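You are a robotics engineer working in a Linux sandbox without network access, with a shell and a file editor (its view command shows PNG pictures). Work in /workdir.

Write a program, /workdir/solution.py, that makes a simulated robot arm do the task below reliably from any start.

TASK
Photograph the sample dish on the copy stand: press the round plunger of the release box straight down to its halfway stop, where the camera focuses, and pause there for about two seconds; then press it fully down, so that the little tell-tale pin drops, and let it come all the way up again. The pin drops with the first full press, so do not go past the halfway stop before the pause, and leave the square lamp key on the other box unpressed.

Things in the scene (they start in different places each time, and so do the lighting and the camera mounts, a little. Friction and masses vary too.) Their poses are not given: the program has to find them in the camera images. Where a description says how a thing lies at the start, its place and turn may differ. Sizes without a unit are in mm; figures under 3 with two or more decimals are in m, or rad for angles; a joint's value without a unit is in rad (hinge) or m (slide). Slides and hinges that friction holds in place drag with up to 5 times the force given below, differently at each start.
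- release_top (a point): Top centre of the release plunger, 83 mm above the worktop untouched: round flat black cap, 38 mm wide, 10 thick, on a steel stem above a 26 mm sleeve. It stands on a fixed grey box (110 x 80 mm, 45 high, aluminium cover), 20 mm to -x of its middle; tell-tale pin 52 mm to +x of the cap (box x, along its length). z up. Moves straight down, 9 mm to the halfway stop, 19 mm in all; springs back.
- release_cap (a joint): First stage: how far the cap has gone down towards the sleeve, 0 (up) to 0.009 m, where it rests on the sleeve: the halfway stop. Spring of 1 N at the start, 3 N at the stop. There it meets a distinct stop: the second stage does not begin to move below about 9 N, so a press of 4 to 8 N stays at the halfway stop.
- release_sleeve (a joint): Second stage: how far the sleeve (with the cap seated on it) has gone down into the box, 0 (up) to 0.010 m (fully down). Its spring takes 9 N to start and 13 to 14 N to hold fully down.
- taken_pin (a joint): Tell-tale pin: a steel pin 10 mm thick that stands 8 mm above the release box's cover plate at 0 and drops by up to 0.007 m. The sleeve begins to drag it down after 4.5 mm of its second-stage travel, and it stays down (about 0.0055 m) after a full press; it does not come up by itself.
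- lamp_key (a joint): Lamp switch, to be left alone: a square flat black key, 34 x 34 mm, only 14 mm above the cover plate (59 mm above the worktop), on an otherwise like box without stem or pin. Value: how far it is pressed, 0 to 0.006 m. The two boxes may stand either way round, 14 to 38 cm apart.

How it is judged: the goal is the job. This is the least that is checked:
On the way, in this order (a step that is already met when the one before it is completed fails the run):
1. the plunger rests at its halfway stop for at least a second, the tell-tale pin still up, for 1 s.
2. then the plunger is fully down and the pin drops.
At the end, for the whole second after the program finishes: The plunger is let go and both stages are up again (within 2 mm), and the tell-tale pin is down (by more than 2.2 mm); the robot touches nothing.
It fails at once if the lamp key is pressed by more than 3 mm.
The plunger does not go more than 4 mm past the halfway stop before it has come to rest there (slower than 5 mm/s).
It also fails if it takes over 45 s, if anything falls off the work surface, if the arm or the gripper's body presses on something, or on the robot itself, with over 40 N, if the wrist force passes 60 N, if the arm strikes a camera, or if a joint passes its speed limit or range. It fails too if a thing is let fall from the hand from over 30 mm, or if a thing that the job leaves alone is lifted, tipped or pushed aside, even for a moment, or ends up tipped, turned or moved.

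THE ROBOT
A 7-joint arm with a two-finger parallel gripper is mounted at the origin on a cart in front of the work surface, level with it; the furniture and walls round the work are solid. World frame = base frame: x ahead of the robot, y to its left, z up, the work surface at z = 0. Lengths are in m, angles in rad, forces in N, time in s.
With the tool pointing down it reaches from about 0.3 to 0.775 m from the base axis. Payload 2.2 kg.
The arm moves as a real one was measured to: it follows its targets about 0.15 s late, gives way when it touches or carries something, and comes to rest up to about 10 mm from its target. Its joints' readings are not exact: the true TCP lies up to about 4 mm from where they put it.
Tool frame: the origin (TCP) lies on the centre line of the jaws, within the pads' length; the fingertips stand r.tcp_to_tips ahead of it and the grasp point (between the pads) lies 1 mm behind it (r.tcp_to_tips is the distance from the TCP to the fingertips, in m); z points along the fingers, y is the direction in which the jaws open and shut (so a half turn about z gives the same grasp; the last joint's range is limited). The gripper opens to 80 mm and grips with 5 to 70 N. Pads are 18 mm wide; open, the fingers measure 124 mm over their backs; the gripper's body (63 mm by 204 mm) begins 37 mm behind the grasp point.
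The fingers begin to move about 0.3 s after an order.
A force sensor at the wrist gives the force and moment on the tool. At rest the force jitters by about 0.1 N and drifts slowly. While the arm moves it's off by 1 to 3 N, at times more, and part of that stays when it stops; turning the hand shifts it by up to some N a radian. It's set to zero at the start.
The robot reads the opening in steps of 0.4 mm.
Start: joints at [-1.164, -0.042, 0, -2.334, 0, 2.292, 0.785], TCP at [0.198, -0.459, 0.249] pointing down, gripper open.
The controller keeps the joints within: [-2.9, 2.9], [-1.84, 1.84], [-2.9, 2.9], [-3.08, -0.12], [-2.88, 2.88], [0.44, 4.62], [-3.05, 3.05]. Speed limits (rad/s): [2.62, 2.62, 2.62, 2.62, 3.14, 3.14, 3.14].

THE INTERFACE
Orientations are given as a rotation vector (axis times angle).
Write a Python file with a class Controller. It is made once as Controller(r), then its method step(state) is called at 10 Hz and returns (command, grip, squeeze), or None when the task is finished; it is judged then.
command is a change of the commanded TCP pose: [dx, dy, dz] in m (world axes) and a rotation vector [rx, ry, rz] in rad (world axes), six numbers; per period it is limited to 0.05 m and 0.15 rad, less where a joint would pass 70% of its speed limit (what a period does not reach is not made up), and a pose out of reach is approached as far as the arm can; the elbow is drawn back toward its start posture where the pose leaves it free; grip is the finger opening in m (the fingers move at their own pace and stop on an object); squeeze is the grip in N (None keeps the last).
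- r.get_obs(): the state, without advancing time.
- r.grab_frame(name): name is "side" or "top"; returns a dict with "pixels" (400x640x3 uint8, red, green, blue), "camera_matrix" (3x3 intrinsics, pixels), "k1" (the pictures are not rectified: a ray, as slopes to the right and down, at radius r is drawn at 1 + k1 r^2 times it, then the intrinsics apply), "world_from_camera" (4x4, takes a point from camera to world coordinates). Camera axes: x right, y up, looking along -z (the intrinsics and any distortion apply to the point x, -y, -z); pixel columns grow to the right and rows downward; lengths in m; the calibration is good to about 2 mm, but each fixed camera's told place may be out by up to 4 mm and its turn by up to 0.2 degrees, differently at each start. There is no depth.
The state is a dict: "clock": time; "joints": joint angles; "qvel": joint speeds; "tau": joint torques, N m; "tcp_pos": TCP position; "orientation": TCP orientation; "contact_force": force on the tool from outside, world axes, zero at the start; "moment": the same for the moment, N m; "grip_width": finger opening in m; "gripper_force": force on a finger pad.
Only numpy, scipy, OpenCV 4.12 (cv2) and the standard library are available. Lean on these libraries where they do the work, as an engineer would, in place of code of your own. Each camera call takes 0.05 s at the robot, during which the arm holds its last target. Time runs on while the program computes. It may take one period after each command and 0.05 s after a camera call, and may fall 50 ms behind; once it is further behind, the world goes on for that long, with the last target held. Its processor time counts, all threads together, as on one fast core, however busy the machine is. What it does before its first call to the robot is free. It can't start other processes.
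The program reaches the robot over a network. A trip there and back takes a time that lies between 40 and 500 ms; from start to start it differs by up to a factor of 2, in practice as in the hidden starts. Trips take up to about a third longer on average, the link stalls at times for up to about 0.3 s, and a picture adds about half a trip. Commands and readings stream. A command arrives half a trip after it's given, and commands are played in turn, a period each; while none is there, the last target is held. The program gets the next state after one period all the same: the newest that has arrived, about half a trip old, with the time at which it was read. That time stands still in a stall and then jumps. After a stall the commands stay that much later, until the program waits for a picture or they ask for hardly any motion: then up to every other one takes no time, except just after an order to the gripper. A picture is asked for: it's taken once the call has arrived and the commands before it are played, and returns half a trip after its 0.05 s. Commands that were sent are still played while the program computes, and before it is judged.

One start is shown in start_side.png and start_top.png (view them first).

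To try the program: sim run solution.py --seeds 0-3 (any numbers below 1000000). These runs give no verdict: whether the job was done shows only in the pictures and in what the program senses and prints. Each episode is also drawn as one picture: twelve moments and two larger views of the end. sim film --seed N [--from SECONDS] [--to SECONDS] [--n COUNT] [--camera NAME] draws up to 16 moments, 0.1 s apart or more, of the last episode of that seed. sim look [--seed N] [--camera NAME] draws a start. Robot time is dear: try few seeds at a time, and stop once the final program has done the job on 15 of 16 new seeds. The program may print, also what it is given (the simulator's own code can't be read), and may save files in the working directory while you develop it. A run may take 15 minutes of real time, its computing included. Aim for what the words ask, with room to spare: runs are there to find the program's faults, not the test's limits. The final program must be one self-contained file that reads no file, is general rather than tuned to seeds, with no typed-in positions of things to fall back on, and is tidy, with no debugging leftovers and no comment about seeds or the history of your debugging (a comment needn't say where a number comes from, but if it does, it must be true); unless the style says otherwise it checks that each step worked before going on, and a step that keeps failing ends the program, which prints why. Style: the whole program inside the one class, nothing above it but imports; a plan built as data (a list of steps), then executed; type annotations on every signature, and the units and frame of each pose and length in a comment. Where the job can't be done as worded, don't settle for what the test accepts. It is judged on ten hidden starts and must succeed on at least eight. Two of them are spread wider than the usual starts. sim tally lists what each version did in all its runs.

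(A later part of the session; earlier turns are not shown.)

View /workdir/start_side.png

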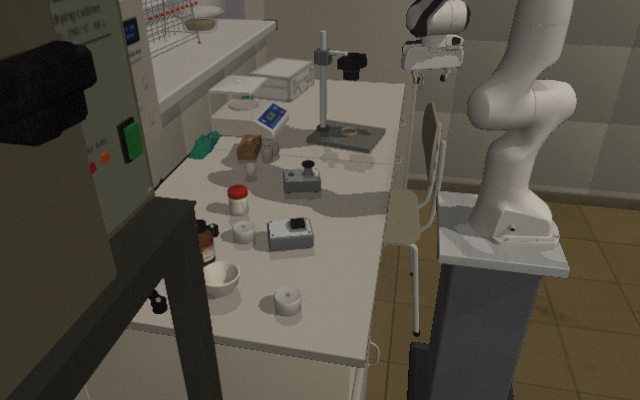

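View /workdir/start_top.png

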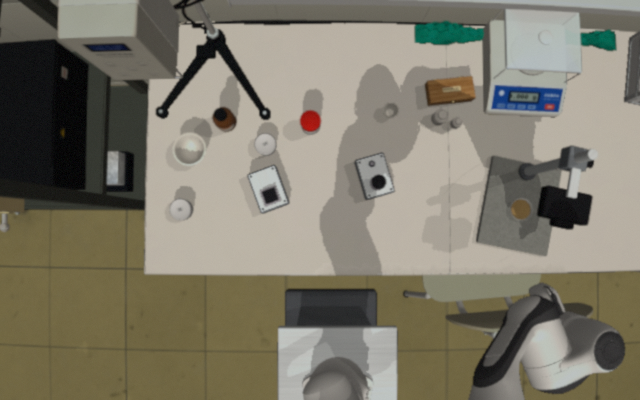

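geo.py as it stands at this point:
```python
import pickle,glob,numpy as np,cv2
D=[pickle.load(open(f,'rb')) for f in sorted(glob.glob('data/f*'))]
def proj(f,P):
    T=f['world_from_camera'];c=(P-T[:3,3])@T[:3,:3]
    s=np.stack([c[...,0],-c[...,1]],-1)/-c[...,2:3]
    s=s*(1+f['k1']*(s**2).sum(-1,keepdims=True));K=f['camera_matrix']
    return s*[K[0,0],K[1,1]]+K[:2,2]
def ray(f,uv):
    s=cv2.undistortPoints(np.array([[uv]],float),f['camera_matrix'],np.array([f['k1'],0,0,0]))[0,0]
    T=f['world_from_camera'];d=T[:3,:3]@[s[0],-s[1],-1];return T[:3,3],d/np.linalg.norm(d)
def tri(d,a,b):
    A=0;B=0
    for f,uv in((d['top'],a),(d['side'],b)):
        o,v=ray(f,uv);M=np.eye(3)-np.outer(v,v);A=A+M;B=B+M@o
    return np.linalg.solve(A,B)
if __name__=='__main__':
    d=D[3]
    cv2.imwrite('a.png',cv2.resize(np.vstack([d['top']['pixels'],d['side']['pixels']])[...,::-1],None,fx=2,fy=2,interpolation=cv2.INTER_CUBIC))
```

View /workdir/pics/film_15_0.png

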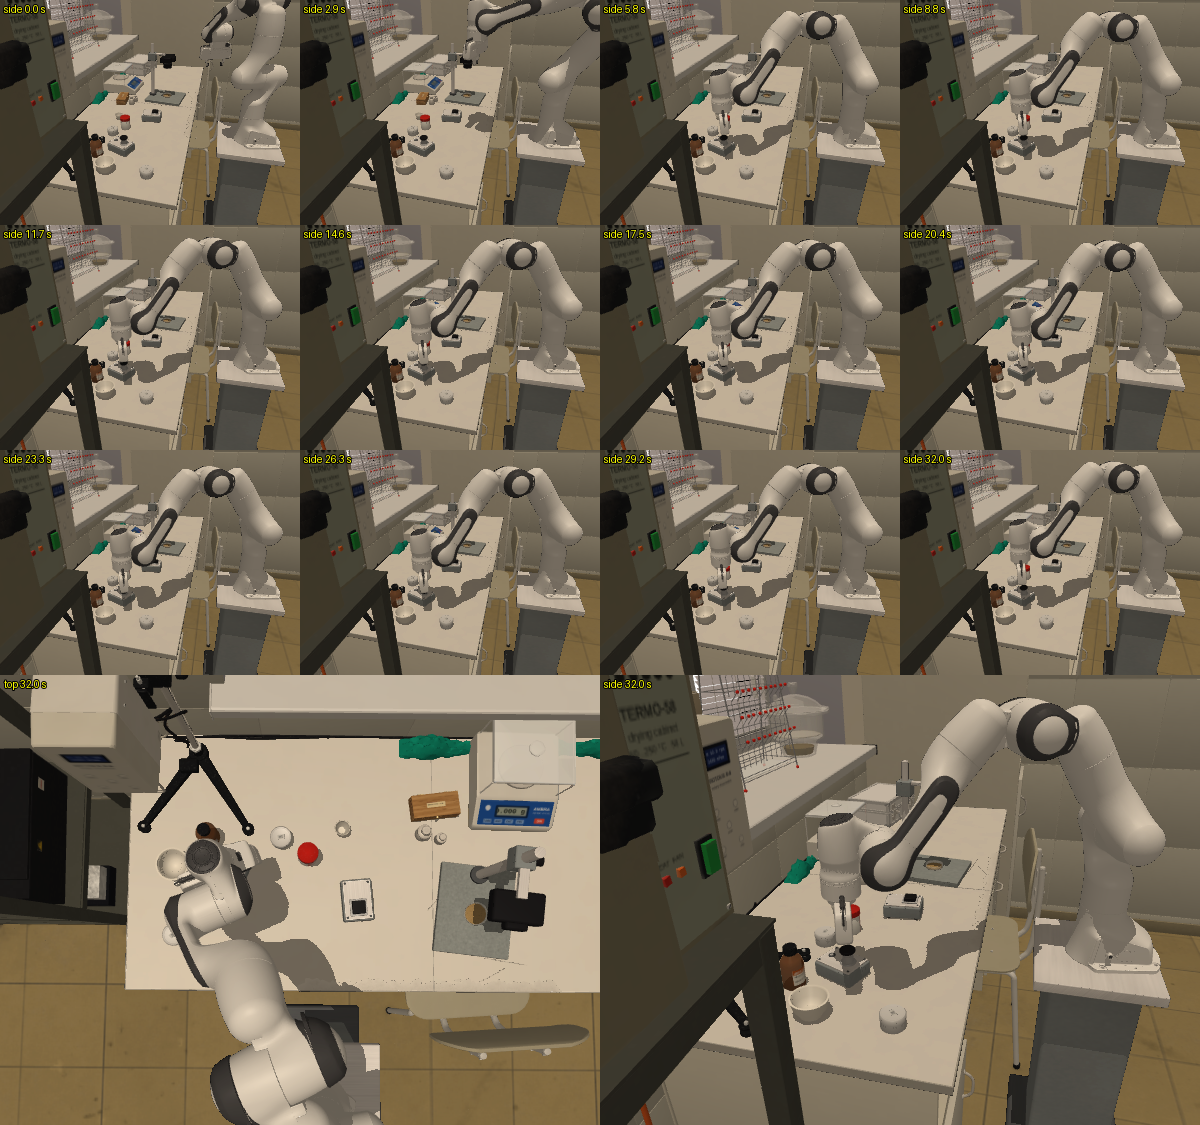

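```bash
cd /workdir; cat > solution.py <<'E'
from collections.abc import Callable, Iterator
from typing import Any

import cv2
import numpy as np
from scipy import ndimage
from scipy.spatial.transform import Rotation


class Controller:
    """Works a two-stage release plunger with the tips of the shut fingers.

    The top camera finds the plunger; the wrist force and the TCP height tell its stages apart.
    Units are m, rad, s and N. Positions are in the world frame (z up from the worktop) unless
    a comment says otherwise. A "pose" is [x, y, z, yaw] of the TCP with the tool pointing down.
    Each step of the plan yields one command a period and raises RuntimeError if its check fails.
    """

    PERIOD = 0.1  # s

    # The things, m. Box frame: origin under the cap, x along the box towards the pin.
    CAP_Z = 0.083  # top of the untouched cap, world z
    COVER_Z = 0.045  # cover plate, world z
    CAP_RADIUS = 0.019
    FIRST_STAGE = 0.009  # travel down to the halfway stop
    SECOND_STAGE = 0.010  # travel from there to fully down
    BOX_CENTRE = (0.020, 0.0)  # box frame
    BOX_HALF = (0.054, 0.039)  # box frame: half size of the dark rim round the cover
    PIN_CENTRE = (0.052, 0.0)  # box frame

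    # The arm, m.
    REACH = (0.28, 0.80)  # distances from the base axis that are searched
    TRAVEL_Z = 0.40  # TCP, world z: the hand swings over the copy stand
    TRAVEL_RADIUS = 0.43  # TCP distance from the base axis as the swing begins
    HOVER = 0.015  # fingertips above the cap before the press
    LEAVE = 0.080  # fingertips above the cap at the end
    HEIGHT_TOLERANCE = 0.007  # of the halfway stop's height, as the joints read it

    # Forces, N.
    SQUEEZE = 20.0
    SEATED = 4.0  # more than the first spring gives: the cap is on its stop
    HALF_PRESS = 5.5
    HALF_LIMIT = 8.0
    FULL_PRESS = 20.0
    FULL_LIMIT = 32.0  # for a pin that drags hard
    BUMP = 15.0  # in free motion, more than this is a collision

    GAIN = 0.001  # m/s per N of force error; low, because readings come late
    PAUSE = 1.6  # s seen at rest; link delay and building up force add the rest of two seconds

    def __init__(self, r: Any) -> None:
        self.r = r
        self.state: dict = {}
        self.readings: list[tuple[float, float, float]] = []  # time s, TCP world z m, load N
        self.zero = np.zeros(3)  # wrist force with nothing touched, N, world axes
        self.target = np.zeros(4)  # commanded pose
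        self.hover = np.zeros(4)  # commanded pose that holds the fingertips just above the cap
        self.cap = np.zeros(2)  # cap centre, world xy, m
        self.stop_z = 0.0  # TCP world z at the halfway stop, m
        plan = [  # name, step, tries
            ("find the plunger", self.find_plunger, 3),
            ("move above the plunger", self.move_above, 1),
            ("line up with the cap", self.line_up, 3),
            ("press to the halfway stop", self.press_halfway, 2),
            ("pause at the halfway stop", self.pause, 2),
            ("press fully down", self.press_fully, 2),
            ("let the plunger come up", self.let_up, 1),
            ("move clear", self.move_clear, 2),
        ]
        self.commands = self.execute(plan)

    def step(self, state: dict) -> tuple[np.ndarray, float, float] | None:
        """Note the new reading and give the plan's next command, with the fingers shut."""
        self.state = state
        if not self.readings:
            x_axis = Rotation.from_rotvec(state["orientation"]).apply([1.0, 0.0, 0.0])
            self.target = np.append(state["tcp_pos"], np.arctan2(x_axis[1], x_axis[0]))
        if not self.readings or state["clock"] > self.readings[-1][0]:
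            self.readings.append((state["clock"], state["tcp_pos"][2], self.force()[2]))
        command = next(self.commands, None)
        return None if command is None else (command, 0.0, self.SQUEEZE)

    def execute(self, plan: list[tuple[str, Callable, int]]) -> Iterator[np.ndarray]:
        """Run the steps in turn; if one keeps failing, say why, lift off and end."""
        for name, action, tries in plan:
            for attempt in range(1, tries + 1):
                try:
                    yield from action()
                    break
                except RuntimeError as reason:
                    print(f"Could not {name} (try {attempt} of {tries}): {reason}")
            else:
                print("Giving up.")
                yield from self.move(self.target + [0.0, 0.0, self.LEAVE, 0.0], 2.0, np.inf)
                return
        print("Done: paused at the halfway stop, pressed fully and let go.")

    # ---------------------------------------------------------------- steps

    def find_plunger(self) -> Iterator[np.ndarray]:
        """Pick the dark knob that is round and sits on a box with a pin."""
        yield self.shift(np.zeros(4))
        frame = self.r.grab_frame("top")
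        shade = np.log(frame["pixels"].max(axis=2).astype(np.float32) + 20.0)
        lines = cv2.morphologyEx(shade, cv2.MORPH_BLACKHAT, np.ones((5, 5), np.uint8))
        knobs, plungers = [], []
        for guess in self.dark_discs(frame, shade):
            centre, squareness = self.fit_outline(frame, shade, guess)
            rim, pin = self.fit_box(frame, lines, centre)
            if rim > 0.03:
                knobs.append(centre)
                if pin > 0.3 * rim and squareness < 0.002:
                    plungers.append((squareness, *centre))
        if not plungers:
            raise RuntimeError(f"{len(knobs)} boxes in view, none with a round cap and a pin")
        self.cap = np.array(min(plungers)[1:])
        yaw = self.clearest_yaw(frame, shade, knobs)
        self.hover = np.array([*self.cap, self.CAP_Z + self.HOVER + self.r.tcp_to_tips, yaw])

    def move_above(self) -> Iterator[np.ndarray]:
        """Go up, swing round to the plunger and come straight down towards it."""
        drawn_in = self.target[:2] * self.TRAVEL_RADIUS / np.hypot(*self.target[:2])  # world xy
        route = [  # pose, duration in s
            (np.array([*drawn_in, self.TRAVEL_Z, self.target[3]]), 1.2),
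            (np.array([*self.cap, self.TRAVEL_Z, self.hover[3]]), 2.6),
            (self.hover, 2.2),
        ]
        for pose, seconds in route:
            yield from self.move(pose, seconds, self.BUMP)
        yield from self.settle()
        miss = np.linalg.norm(self.state["tcp_pos"] - self.hover[:3])  # m
        if miss > 0.02:
            raise RuntimeError(f"the arm came to rest {miss * 1e3:.0f} mm from its target")

    def line_up(self) -> Iterator[np.ndarray]:
        """Take out the sideways error with which the arm came to rest."""
        self.hover[:2] += self.cap - self.state["tcp_pos"][:2]
        yield from self.move(self.hover, 0.4, self.BUMP)
        yield from self.settle()
        miss = np.linalg.norm(self.cap - self.state["tcp_pos"][:2])  # m
        if miss > 0.003:
            raise RuntimeError(f"the fingers are {miss * 1e3:.1f} mm off centre")

    def press_halfway(self) -> Iterator[np.ndarray]:
        """Zero the force above the cap, then creep down until the cap sits on its stop."""
        if not np.allclose(self.target, self.hover):
            yield from self.move(self.hover, 1.0, np.inf)
            yield from self.settle()
        yield from self.tare()
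        expected = self.CAP_Z - self.FIRST_STAGE + self.r.tcp_to_tips  # TCP world z, m
        for _ in self.periods(12.0):
            above = self.height() - expected  # m
            if above < -self.HEIGHT_TOLERANCE:
                raise RuntimeError("there is no stop where the cap should have one")
            if self.load() >= self.SEATED:
                if above > self.HEIGHT_TOLERANCE:
                    raise RuntimeError(f"the fingers are held up {above * 1e3:.0f} mm too high")
                return
            yield self.press(self.HALF_PRESS)
        raise RuntimeError("the stop was not reached in time")

    def pause(self) -> Iterator[np.ndarray]:
        """Keep a light press on until the cap has rested on its stop for long enough."""
        for _ in self.periods(4.0):
            if self.SEATED <= self.load() <= self.HALF_LIMIT and self.at_rest(self.PAUSE):
                self.stop_z = self.height()
                return
            yield self.press(self.HALF_PRESS)
        raise RuntimeError(f"the cap does not rest on the stop (load {self.load():.1f} N)")

    def press_fully(self) -> Iterator[np.ndarray]:
        """Press until the sleeve has made its whole travel, which takes the pin down."""
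        for _ in self.periods(6.0):
            down = self.stop_z - self.height() > 0.95 * self.SECOND_STAGE
            if down and self.load() > 0.9 * self.FULL_PRESS and self.at_rest(0.4):
                return
            yield self.press(self.FULL_PRESS if down else self.FULL_LIMIT)
        travel = self.stop_z - self.height()  # m
        raise RuntimeError(f"the sleeve is {travel * 1e3:.1f} mm down at {self.load():.0f} N")

    def let_up(self) -> Iterator[np.ndarray]:
        """Rise slowly off the cap, and check that it follows the fingers past the halfway stop."""
        followed = False
        for _ in self.periods(8.0):
            risen = self.height() - self.stop_z  # m
            followed |= risen > 0.001 and self.force()[2] > 0.7
            if risen > self.FIRST_STAGE + 0.002:
                if not followed:
                    raise RuntimeError("the cap did not spring back against the fingers")
                return
            yield self.slide(0.015)
        raise RuntimeError("the fingers did not come up in time")

    def move_clear(self) -> Iterator[np.ndarray]:
        """Stop well above the cap, touching nothing."""
        z = self.CAP_Z + self.LEAVE + self.r.tcp_to_tips  # TCP world z, m
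        yield from self.move(np.array([*self.target[:2], z, self.target[3]]), 1.0, self.BUMP)
        yield from self.settle()
        if self.height() < z - 0.02 or np.linalg.norm(self.force()) > 6.0:
            raise RuntimeError("the hand is not free")

    # ---------------------------------------------------------------- motion and touch

    def periods(self, seconds: float) -> range:
        """One count for each control period in so many seconds."""
        return range(round(seconds / self.PERIOD))

    def height(self) -> float:
        """TCP world z, m."""
        return self.state["tcp_pos"][2]

    def force(self) -> np.ndarray:
        """Force on the tool, N, world axes."""
        return self.state["contact_force"] - self.zero

    def load(self) -> float:
        """Upward force on the tool, N, averaged over two readings."""
        return float(np.mean([load for _, _, load in self.readings[-2:]]))

    def at_rest(self, seconds: float) -> bool:
        """Whether the TCP has kept its height, within 0.4 mm, for the last so many seconds."""
        for time, z, _ in reversed(self.readings):
            if abs(z - self.height()) > 0.0004:
                return False
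            if self.state["clock"] - time >= seconds:
                return True
        return False

    def shift(self, change: np.ndarray) -> np.ndarray:
        """The command that changes the commanded pose by [dx, dy, dz, dyaw]."""
        self.target = self.target + change
        return np.array([*change[:3], 0.0, 0.0, change[3]])

    def move(self, pose: np.ndarray, seconds: float, max_force: float) -> Iterator[np.ndarray]:
        """Go smoothly to a pose, on an arc round the base axis."""
        start, end = (np.array([np.hypot(x, y), np.arctan2(y, x), z, yaw])
                      for x, y, z, yaw in (self.target, pose))
        for t in np.linspace(0.0, 1.0, len(self.periods(seconds)) + 1)[1:]:
            if np.linalg.norm(self.force()) > max_force:
                raise RuntimeError("the hand bumped into something")
            radius, bearing, z, yaw = start + (end - start) * t * t * (3.0 - 2.0 * t)
            via = np.array([radius * np.cos(bearing), radius * np.sin(bearing), z, yaw])
            yield self.shift(via - self.target)

    def settle(self) -> Iterator[np.ndarray]:
        """Wait out the link's delay, then until the arm stands still."""
        for count in self.periods(3.0):
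            if count * self.PERIOD >= 1.0 and self.at_rest(0.3):
                return
            yield self.shift(np.zeros(4))
        raise RuntimeError("the arm does not come to rest")

    def tare(self) -> Iterator[np.ndarray]:
        """Take the present wrist force as zero."""
        forces = []
        for _ in self.periods(0.6):
            yield self.shift(np.zeros(4))
            forces.append(self.state["contact_force"])
        self.zero = np.mean(forces, axis=0)
        self.readings = [(time, z, 0.0) for time, z, _ in self.readings]

    def press(self, load: float) -> np.ndarray:
        """One period of motion towards a load in N, at no more than 8 mm/s."""
        return self.slide(np.clip(self.GAIN * (self.load() - load), -0.008, 0.008))

    def slide(self, speed: float) -> np.ndarray:
        """One period at an upward speed in m/s, easing any side load off the seated cap."""
        sideways = self.GAIN * self.force()[:2] * (self.load() > self.SEATED)  # m/s, world xy
        return self.shift(np.array([*sideways, speed, 0.0]) * self.PERIOD)

    # ---------------------------------------------------------------- vision

    @staticmethod
    def sample(frame: dict, image: np.ndarray, xy: np.ndarray, z: float) -> np.ndarray:
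        """The image's values at a 2-D array of world points xy (m) that lie at world z (m)."""
        pose = frame["world_from_camera"]
        world = np.concatenate([xy, np.full(xy.shape[:-1] + (1,), z)], axis=-1)
        seen = (world - pose[:3, 3]) @ pose[:3, :3] * [1.0, -1.0, -1.0]  # OpenCV camera axes, m
        slope = seen[..., :2] / seen[..., 2:]
        slope *= 1.0 + frame["k1"] * (slope ** 2).sum(axis=-1, keepdims=True)
        pixels = cv2.transform(slope, frame["camera_matrix"][:2]).astype(np.float32)
        return cv2.remap(image, pixels, None, cv2.INTER_LINEAR, borderMode=cv2.BORDER_REPLICATE)

    @staticmethod
    def circle(count: int) -> np.ndarray:
        """Unit vectors evenly spread round a circle."""
        angles = np.linspace(0.0, 2.0 * np.pi, count, endpoint=False)
        return np.column_stack([np.cos(angles), np.sin(angles)])

    @staticmethod
    def place(points: np.ndarray, origin: np.ndarray, headings: np.ndarray) -> np.ndarray:
        """World xy (m) of local points (m), one row for each unit heading of the local x axis."""
        across = headings @ [[0.0, 1.0], [-1.0, 0.0]]
        return origin + headings[:, None] * points[:, :1] + across[:, None] * points[:, 1:]

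    def dark_discs(self, frame: dict, shade: np.ndarray) -> np.ndarray:
        """World xy (m) of the best matches within reach to a dark disc of the cap's size."""
        cell, margin = 0.002, 15  # m, cells
        near, far = self.REACH
        grid = np.moveaxis(np.mgrid[0.0:far:cell, -far:far:cell], 0, -1)  # world xy, m
        distance = np.hypot(*np.mgrid[-margin:margin + 1, -margin:margin + 1]) * cell  # m
        disc = np.clip((distance - self.CAP_RADIUS) / 0.005 + 0.5, 0.0, 1.0).astype(np.float32)
        score = cv2.matchTemplate(self.sample(frame, shade, grid, self.CAP_Z), disc,
                                  cv2.TM_CCOEFF_NORMED)
        centres = grid[margin:-margin, margin:-margin]
        radius = np.linalg.norm(centres, axis=-1)  # from the base axis, m
        peaks = (score == ndimage.maximum_filter(score, margin)) & (score > 0.6)
        peaks &= (radius > near) & (radius < far)
        return centres[peaks][np.argsort(-score[peaks])[:8]]

    def fit_outline(self, frame: dict, shade: np.ndarray,
                    centre: np.ndarray) -> tuple[np.ndarray, float]:
        """A knob's centre (world xy, m) and its outline's four-cornered ripple (m; 0 if round)."""
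        rays = self.circle(48)
        radii = np.arange(0.010, 0.030, 0.0005)  # m
        for _ in range(2):
            profiles = self.sample(frame, shade, centre + rays[:, None] * radii[:, None], self.CAP_Z)
            edge = radii[ndimage.gaussian_filter1d(profiles, 3, axis=1, order=1).argmax(axis=1)]
            harmonics = 2.0 * np.fft.rfft(edge) / len(edge)  # m
            centre = centre + [harmonics[1].real, -harmonics[1].imag]
        return centre, float(abs(harmonics[4]))

    def fit_box(self, frame: dict, lines: np.ndarray, centre: np.ndarray) -> tuple[float, float]:
        """Contrast of the best-fitting box rim round a knob (world xy, m), and of that box's pin."""
        along, side = np.linspace(-0.85, 0.85, 12), np.ones(12)
        square = np.hstack([[along, side], [along, -side], [side, along], [-side, along]]).T
        rim = square * self.BOX_HALF + self.BOX_CENTRE  # box frame, m
        pin = self.circle(12) * 0.006 + self.PIN_CENTRE  # box frame, m
        headings = self.circle(180)
        rims, pins = (self.sample(frame, lines, self.place(points, centre, headings), self.COVER_Z)
                      for points in (rim, pin))
        fits = np.percentile(rims, 25, axis=1)
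        return float(fits.max()), float(pins[fits.argmax()].mean())

    def clearest_yaw(self, frame: dict, shade: np.ndarray, knobs: list[np.ndarray]) -> float:
        """The world yaw (rad) that keeps the ends of the gripper's body furthest from dark things.

        The tall things on the worktop (the stand's camera, tripod, bottle) are the dark ones.
        """
        bearing = np.arctan2(self.cap[1], self.cap[0])
        turns = np.radians(np.arange(-75.0, 76.0, 15.0))
        headings = np.column_stack([np.cos(bearing + turns), np.sin(bearing + turns)])
        cover = np.median(self.sample(frame, shade, self.cap + 0.03 * self.circle(24)[None],
                                      self.COVER_Z))
        dark = cv2.blur((shade < cover - 0.7).astype(np.float32), (5, 5))
        ends = np.mgrid[-0.05:0.051:0.01, 0.06:0.131:0.01].reshape(2, -1).T  # tool frame xy, m
        swept = self.place(np.vstack([ends, -ends]), self.cap, headings)  # world xy, m
        off_boxes = np.min([np.linalg.norm(swept - knob, axis=-1) for knob in knobs], axis=0) > 0.05
        clutter = sum(self.sample(frame, dark, swept, z) * off_boxes for z in (0.11, 0.20, 0.29))
        return float(bearing + turns[np.argmin(clutter.mean(axis=1) + 0.01 * np.abs(turns))])
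E
cat > offl.py <<'E'
from geo import *
import time,solution
class R:
    tcp_to_tips=.008
    def grab_frame(s,n): return s.d[n]
for d in D:
    r=R();r.d=d;c=solution.Controller(r);t=time.process_time()
    list(c.find_plunger());print(c.cap.round(4),'turn',round(np.degrees(c.hover[3]-np.arctan2(*c.cap[::-1]))),round(time.process_time()-t,2))
# degraded pictures
rng=np.random.default_rng(0);bad=0;n=0
for d in D:
    r=R();r.d=d;c=solution.Controller(r);list(c.find_plunger());ref=c.cap
    for k in range(12):
        p=d['top']['pixels'].astype('f4')*rng.uniform(.4,1.5)+rng.uniform(0,25)
        u=proj(d['top'],np.r_[ref,.05]);Y,X=np.mgrid[:400,:640];a=rng.uniform(0,6.28)
        p*=np.where((X-u[0])*np.cos(a)+(Y-u[1])*np.sin(a)>rng.uniform(-25,25),rng.uniform(.55,1),1)[...,None]
        p=cv2.GaussianBlur(p,(0,0),rng.uniform(.2,.8))+rng.normal(0,rng.uniform(0,4),p.shape)
        r.d={'top':dict(d['top'],pixels=p.clip(0,255).astype('u1'))};c=solution.Controller(r);n+=1
        try:
            list(c.find_plunger());e=np.linalg.norm(c.cap-ref)
            if e>.003: print('off',e);bad+=1
        except RuntimeError as e: print(ref,e);bad+=1
print(bad,n)
E
python3 offl.py
cat > mkdev.sh <<'E'
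cp solution.py dev.py; cat >> dev.py <<'F'

import pickle
Base=Controller
class Controller(Base):
    def __init__(s,r):
        s.log=[];s.pics=[];super().__init__(r)
    def find_plunger(s):
        s.pics.append(s.r.grab_frame('side'));yield from super().find_plunger()
    def step(s,st):
        o=super().step(st)
        s.log.append(np.r_[st['clock'],s.target[:3],st['tcp_pos'],s.force(),st['moment']])
        if o is None:
            s.pics.append(s.r.grab_frame('side'))
            name='data/run_%d_%d.pkl'%tuple(s.cap*1e3)
            pickle.dump((np.array(s.log),s.pics,s.cap,s.stop_z),open(name,'wb'))
            L=np.array(s.log);i=np.argmin(L[:,6]);A=L[:i];at=A[abs(A[:,6]-s.stop_z)<.0005]
            k=np.where(L[:,9]>1.2)[0];k=k[L[k,6]<.097]
            print(name,'stop %.1f dwell %.2f hold %.1f bottom %.1f Fmax %.1f side %.1f slip %.1f turn %.0f'%(s.stop_z*1e3,np.ptp(at[:,0]),at[at[:,0]<at[0,0]+1.9,9].max(),(s.stop_z-L[i,6])*1e3,L[:,9].max(),np.hypot(*L[k,7:9].T).max(),1e3*np.hypot(*np.ptp(L[k,4:6],axis=0)),np.degrees(s.hover[3]-np.arctan2(*s.cap[::-1]))))
        return o
F
E
```

```text
[0.4604 0.1579] turn -15 1.49
[ 0.5267 -0.0899] turn -45 0.08
[ 0.4959 -0.0562] turn 0 0.08
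[0.5834 0.2417] turn -15 0.08
[0.5047 0.0994] turn 0 0.09
[ 0.5086 -0.1458] turn -30 0.09
[0.4247 0.2329] turn 0 0.08
[ 0.5061 -0.1152] turn -15 0.08
[0.4523 0.257 ] turn 60 0.08
[0.4567 0.1027] turn 0 0.09
[0.5352 0.1549] turn 45 0.08
[ 0.5686 -0.1156] turn 0 0.08
off 0.003344908512351481
off 0.23423347963800914
off 0.2067495245639906
off 0.6004587102541308
off 0.5657145516362285
off 0.21398503249037915
off 0.15823607251257824
off 0.3326993105105265
8 144
```

```bash
cd /workdir; cat > dbg.py <<'E'
from geo import *
import solution
class R:
    tcp_to_tips=.008
    def grab_frame(s,n): return s.d[n]
rng=np.random.default_rng(0);rows={'cap':[],'key':[],'other':[]}
for d in D:
    r=R();r.d=d;c=solution.Controller(r);list(c.find_plunger());ref=c.cap
    sh=np.log(d['top']['pixels'].max(2).astype('f4')+20);two=c.dark_discs(d['top'],sh)[:2];key=max(two,key=lambda p:np.linalg.norm(p-ref))
    for k in range(12):
        p=d['top']['pixels'].astype('f4')*rng.uniform(.4,1.5)+rng.uniform(0,25)
        u=proj(d['top'],np.r_[ref,.05]);Y,X=np.mgrid[:400,:640];a=rng.uniform(0,6.28)
        p*=np.where((X-u[0])*np.cos(a)+(Y-u[1])*np.sin(a)>rng.uniform(-25,25),rng.uniform(.55,1),1)[...,None]
        p=cv2.GaussianBlur(p,(0,0),rng.uniform(.2,.8))+rng.normal(0,rng.uniform(0,4),p.shape)
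        f=dict(d['top'],pixels=p.clip(0,255).astype('u1'))
        sh=np.log(f['pixels'].max(2).astype('f4')+20);li=cv2.morphologyEx(sh,cv2.MORPH_BLACKHAT,np.ones((5,5),'u1'))
        li=li-np.median(li)
        for g in c.dark_discs(f,sh):
            ce,sq=c.fit_outline(f,sh,g);rim,pin=c.fit_box(f,li,ce)
            rows['cap' if np.linalg.norm(ce-ref)<.01 else 'key' if np.linalg.norm(ce-key)<.01 else 'other'].append((sq*1e3,rim,pin,pin/rim))
np.set_printoptions(precision=3,suppress=True)
for k,v in rows.items(): print(k,len(v));print(np.percentile(v,[0,2,50,98,100],axis=0).T)
E
python3 dbg.py
```

```text
Traceback (most recent call last):
  File "/workdir/dbg.py", line 20, in <module>
    rows['cap' if np.linalg.norm(ce-ref)<.01 else 'key' if np.linalg.norm(ce-key)<.01 else 'other'].append((sq*1e3,rim,pin,pin/rim))
                                                                                                                           ~~~^~~~
ZeroDivisionError: float division by zero
```

```bash
cd /workdir; sed -i 's#pin/rim#pin/max(rim,1e-3)#' dbg.py; python3 dbg.py
```

```text
cap 144
[[0.011 0.026 0.308 1.033 1.263]
 [0.06  0.068 0.139 0.203 0.218]
 [0.048 0.058 0.146 0.241 0.268]
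 [0.524 0.565 1.035 1.836 2.271]]
key 144
[[ 1.682  1.795  2.11   2.481  3.   ]
 [ 0.024  0.058  0.115  0.202  0.228]
 [-0.028 -0.016 -0.002  0.007  0.009]
 [-0.292 -0.186 -0.016  0.074  0.125]]
other 864
[[  0.016   0.141   1.01    2.796   3.55 ]
 [ -0.023  -0.016  -0.004   0.007   0.014]
 [ -0.026  -0.015   0.      0.185   0.285]
 [-26.024 -14.909   0.131 185.047 285.1  ]]
```

```bash
cd /workdir; python3 - <<'E'
s=open('solution.py').read()
s=s.replace("""np.ones((5, 5), np.uint8))
""","""np.ones((5, 5), np.uint8))
        lines -= np.median(lines)  # what the picture's noise alone gives
""")
s=s.replace("""squareness < 0.002:
                    plungers.append((squareness, *centre))""","""squareness < 0.0016:
                    plungers.append((rim + pin, *centre))""").replace("min(plungers)","max(plungers)")
open('solution.py','w').write(s)
E
python3 offl.py | tail -4; sh mkdev.sh; sim run dev.py --seeds 3-6
cat > pins.py <<'E'
from geo import proj
import pickle,glob,numpy as np,cv2,os
rows=[]
for f in sorted(glob.glob('data/run_*'),key=os.path.getmtime):
    L,P,c,z=pickle.load(open(f,'rb'));row=[]
    for p in (P[0],P[-1]):
        uv=proj(p,np.r_[c+[.02,0],.06])
        row.append(cv2.warpAffine(p['pixels'],np.array([[5,0,150-5*uv[0]],[0,5,100-5*uv[1]]]),(300,200),flags=cv2.INTER_CUBIC))
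    rows.append(np.hstack(row))
while len(rows)%2: rows.append(rows[0]*0)
cv2.imwrite('a.png',np.vstack([np.hstack(rows[i:i+2]) for i in range(0,len(rows),2)])[...,::-1])
E
python3 pins.py
```

View /workdir/a.png

```text
[0.5352 0.1549] turn 45 0.08
[ 0.5686 -0.1156] turn 0 0.08
off 0.003344908512351481
1 144
seed 3: ran (28.31 s, 0.1 s of it while the program computed)
  peaks (forces smoothed over 0.04 s; joint_speed as a share of its limit): {'wrist_N': 23.14, 'joint_speed': 0.2}
  printed:
    Done: paused at the halfway stop, pressed fully and let go.
    data/run_495_-56.pkl stop 83.5 dwell 2.39 hold 5.6 bottom 10.8 Fmax 23.1 side 4.0 slip 0.6 turn 0
seed 4: ran (27.71 s, 0.07 s of it while the program computed)
  peaks (forces smoothed over 0.04 s; joint_speed as a share of its limit): {'wrist_N': 21.99, 'joint_speed': 0.2}
  printed:
    Done: paused at the halfway stop, pressed fully and let go.
    data/run_504_99.pkl stop 83.5 dwell 2.40 hold 5.7 bottom 10.8 Fmax 21.7 side 4.1 slip 0.5 turn 0
seed 5: ran (27.87 s, 0.05 s of it while the program computed)
  peaks (forces smoothed over 0.04 s; joint_speed as a share of its limit): {'wrist_N': 21.54, 'joint_speed': 0.2}
  printed:
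    Done: paused at the halfway stop, pressed fully and let go.
    data/run_508_-145.pkl stop 83.7 dwell 2.40 hold 5.4 bottom 10.9 Fmax 21.4 side 3.8 slip 0.6 turn -30
seed 6: ran (28.61 s, 0.23 s of it while the program computed)
  peaks (forces smoothed over 0.04 s; joint_speed as a share of its limit): {'wrist_N': 23.17, 'joint_speed': 0.23}
  printed:
    Done: paused at the halfway stop, pressed fully and let go.
    data/run_424_233.pkl stop 83.4 dwell 2.50 hold 5.6 bottom 10.8 Fmax 23.3 side 4.1 slip 0.6 turn 0
seed 3 drawn, picture: /workdir/pics/film_19_3.png
seed 4 drawn, picture: /workdir/pics/film_19_4.png
seed 5 drawn, picture: /workdir/pics/film_19_5.png
seed 6 drawn, picture: /workdir/pics/film_19_6.png
4 run
```

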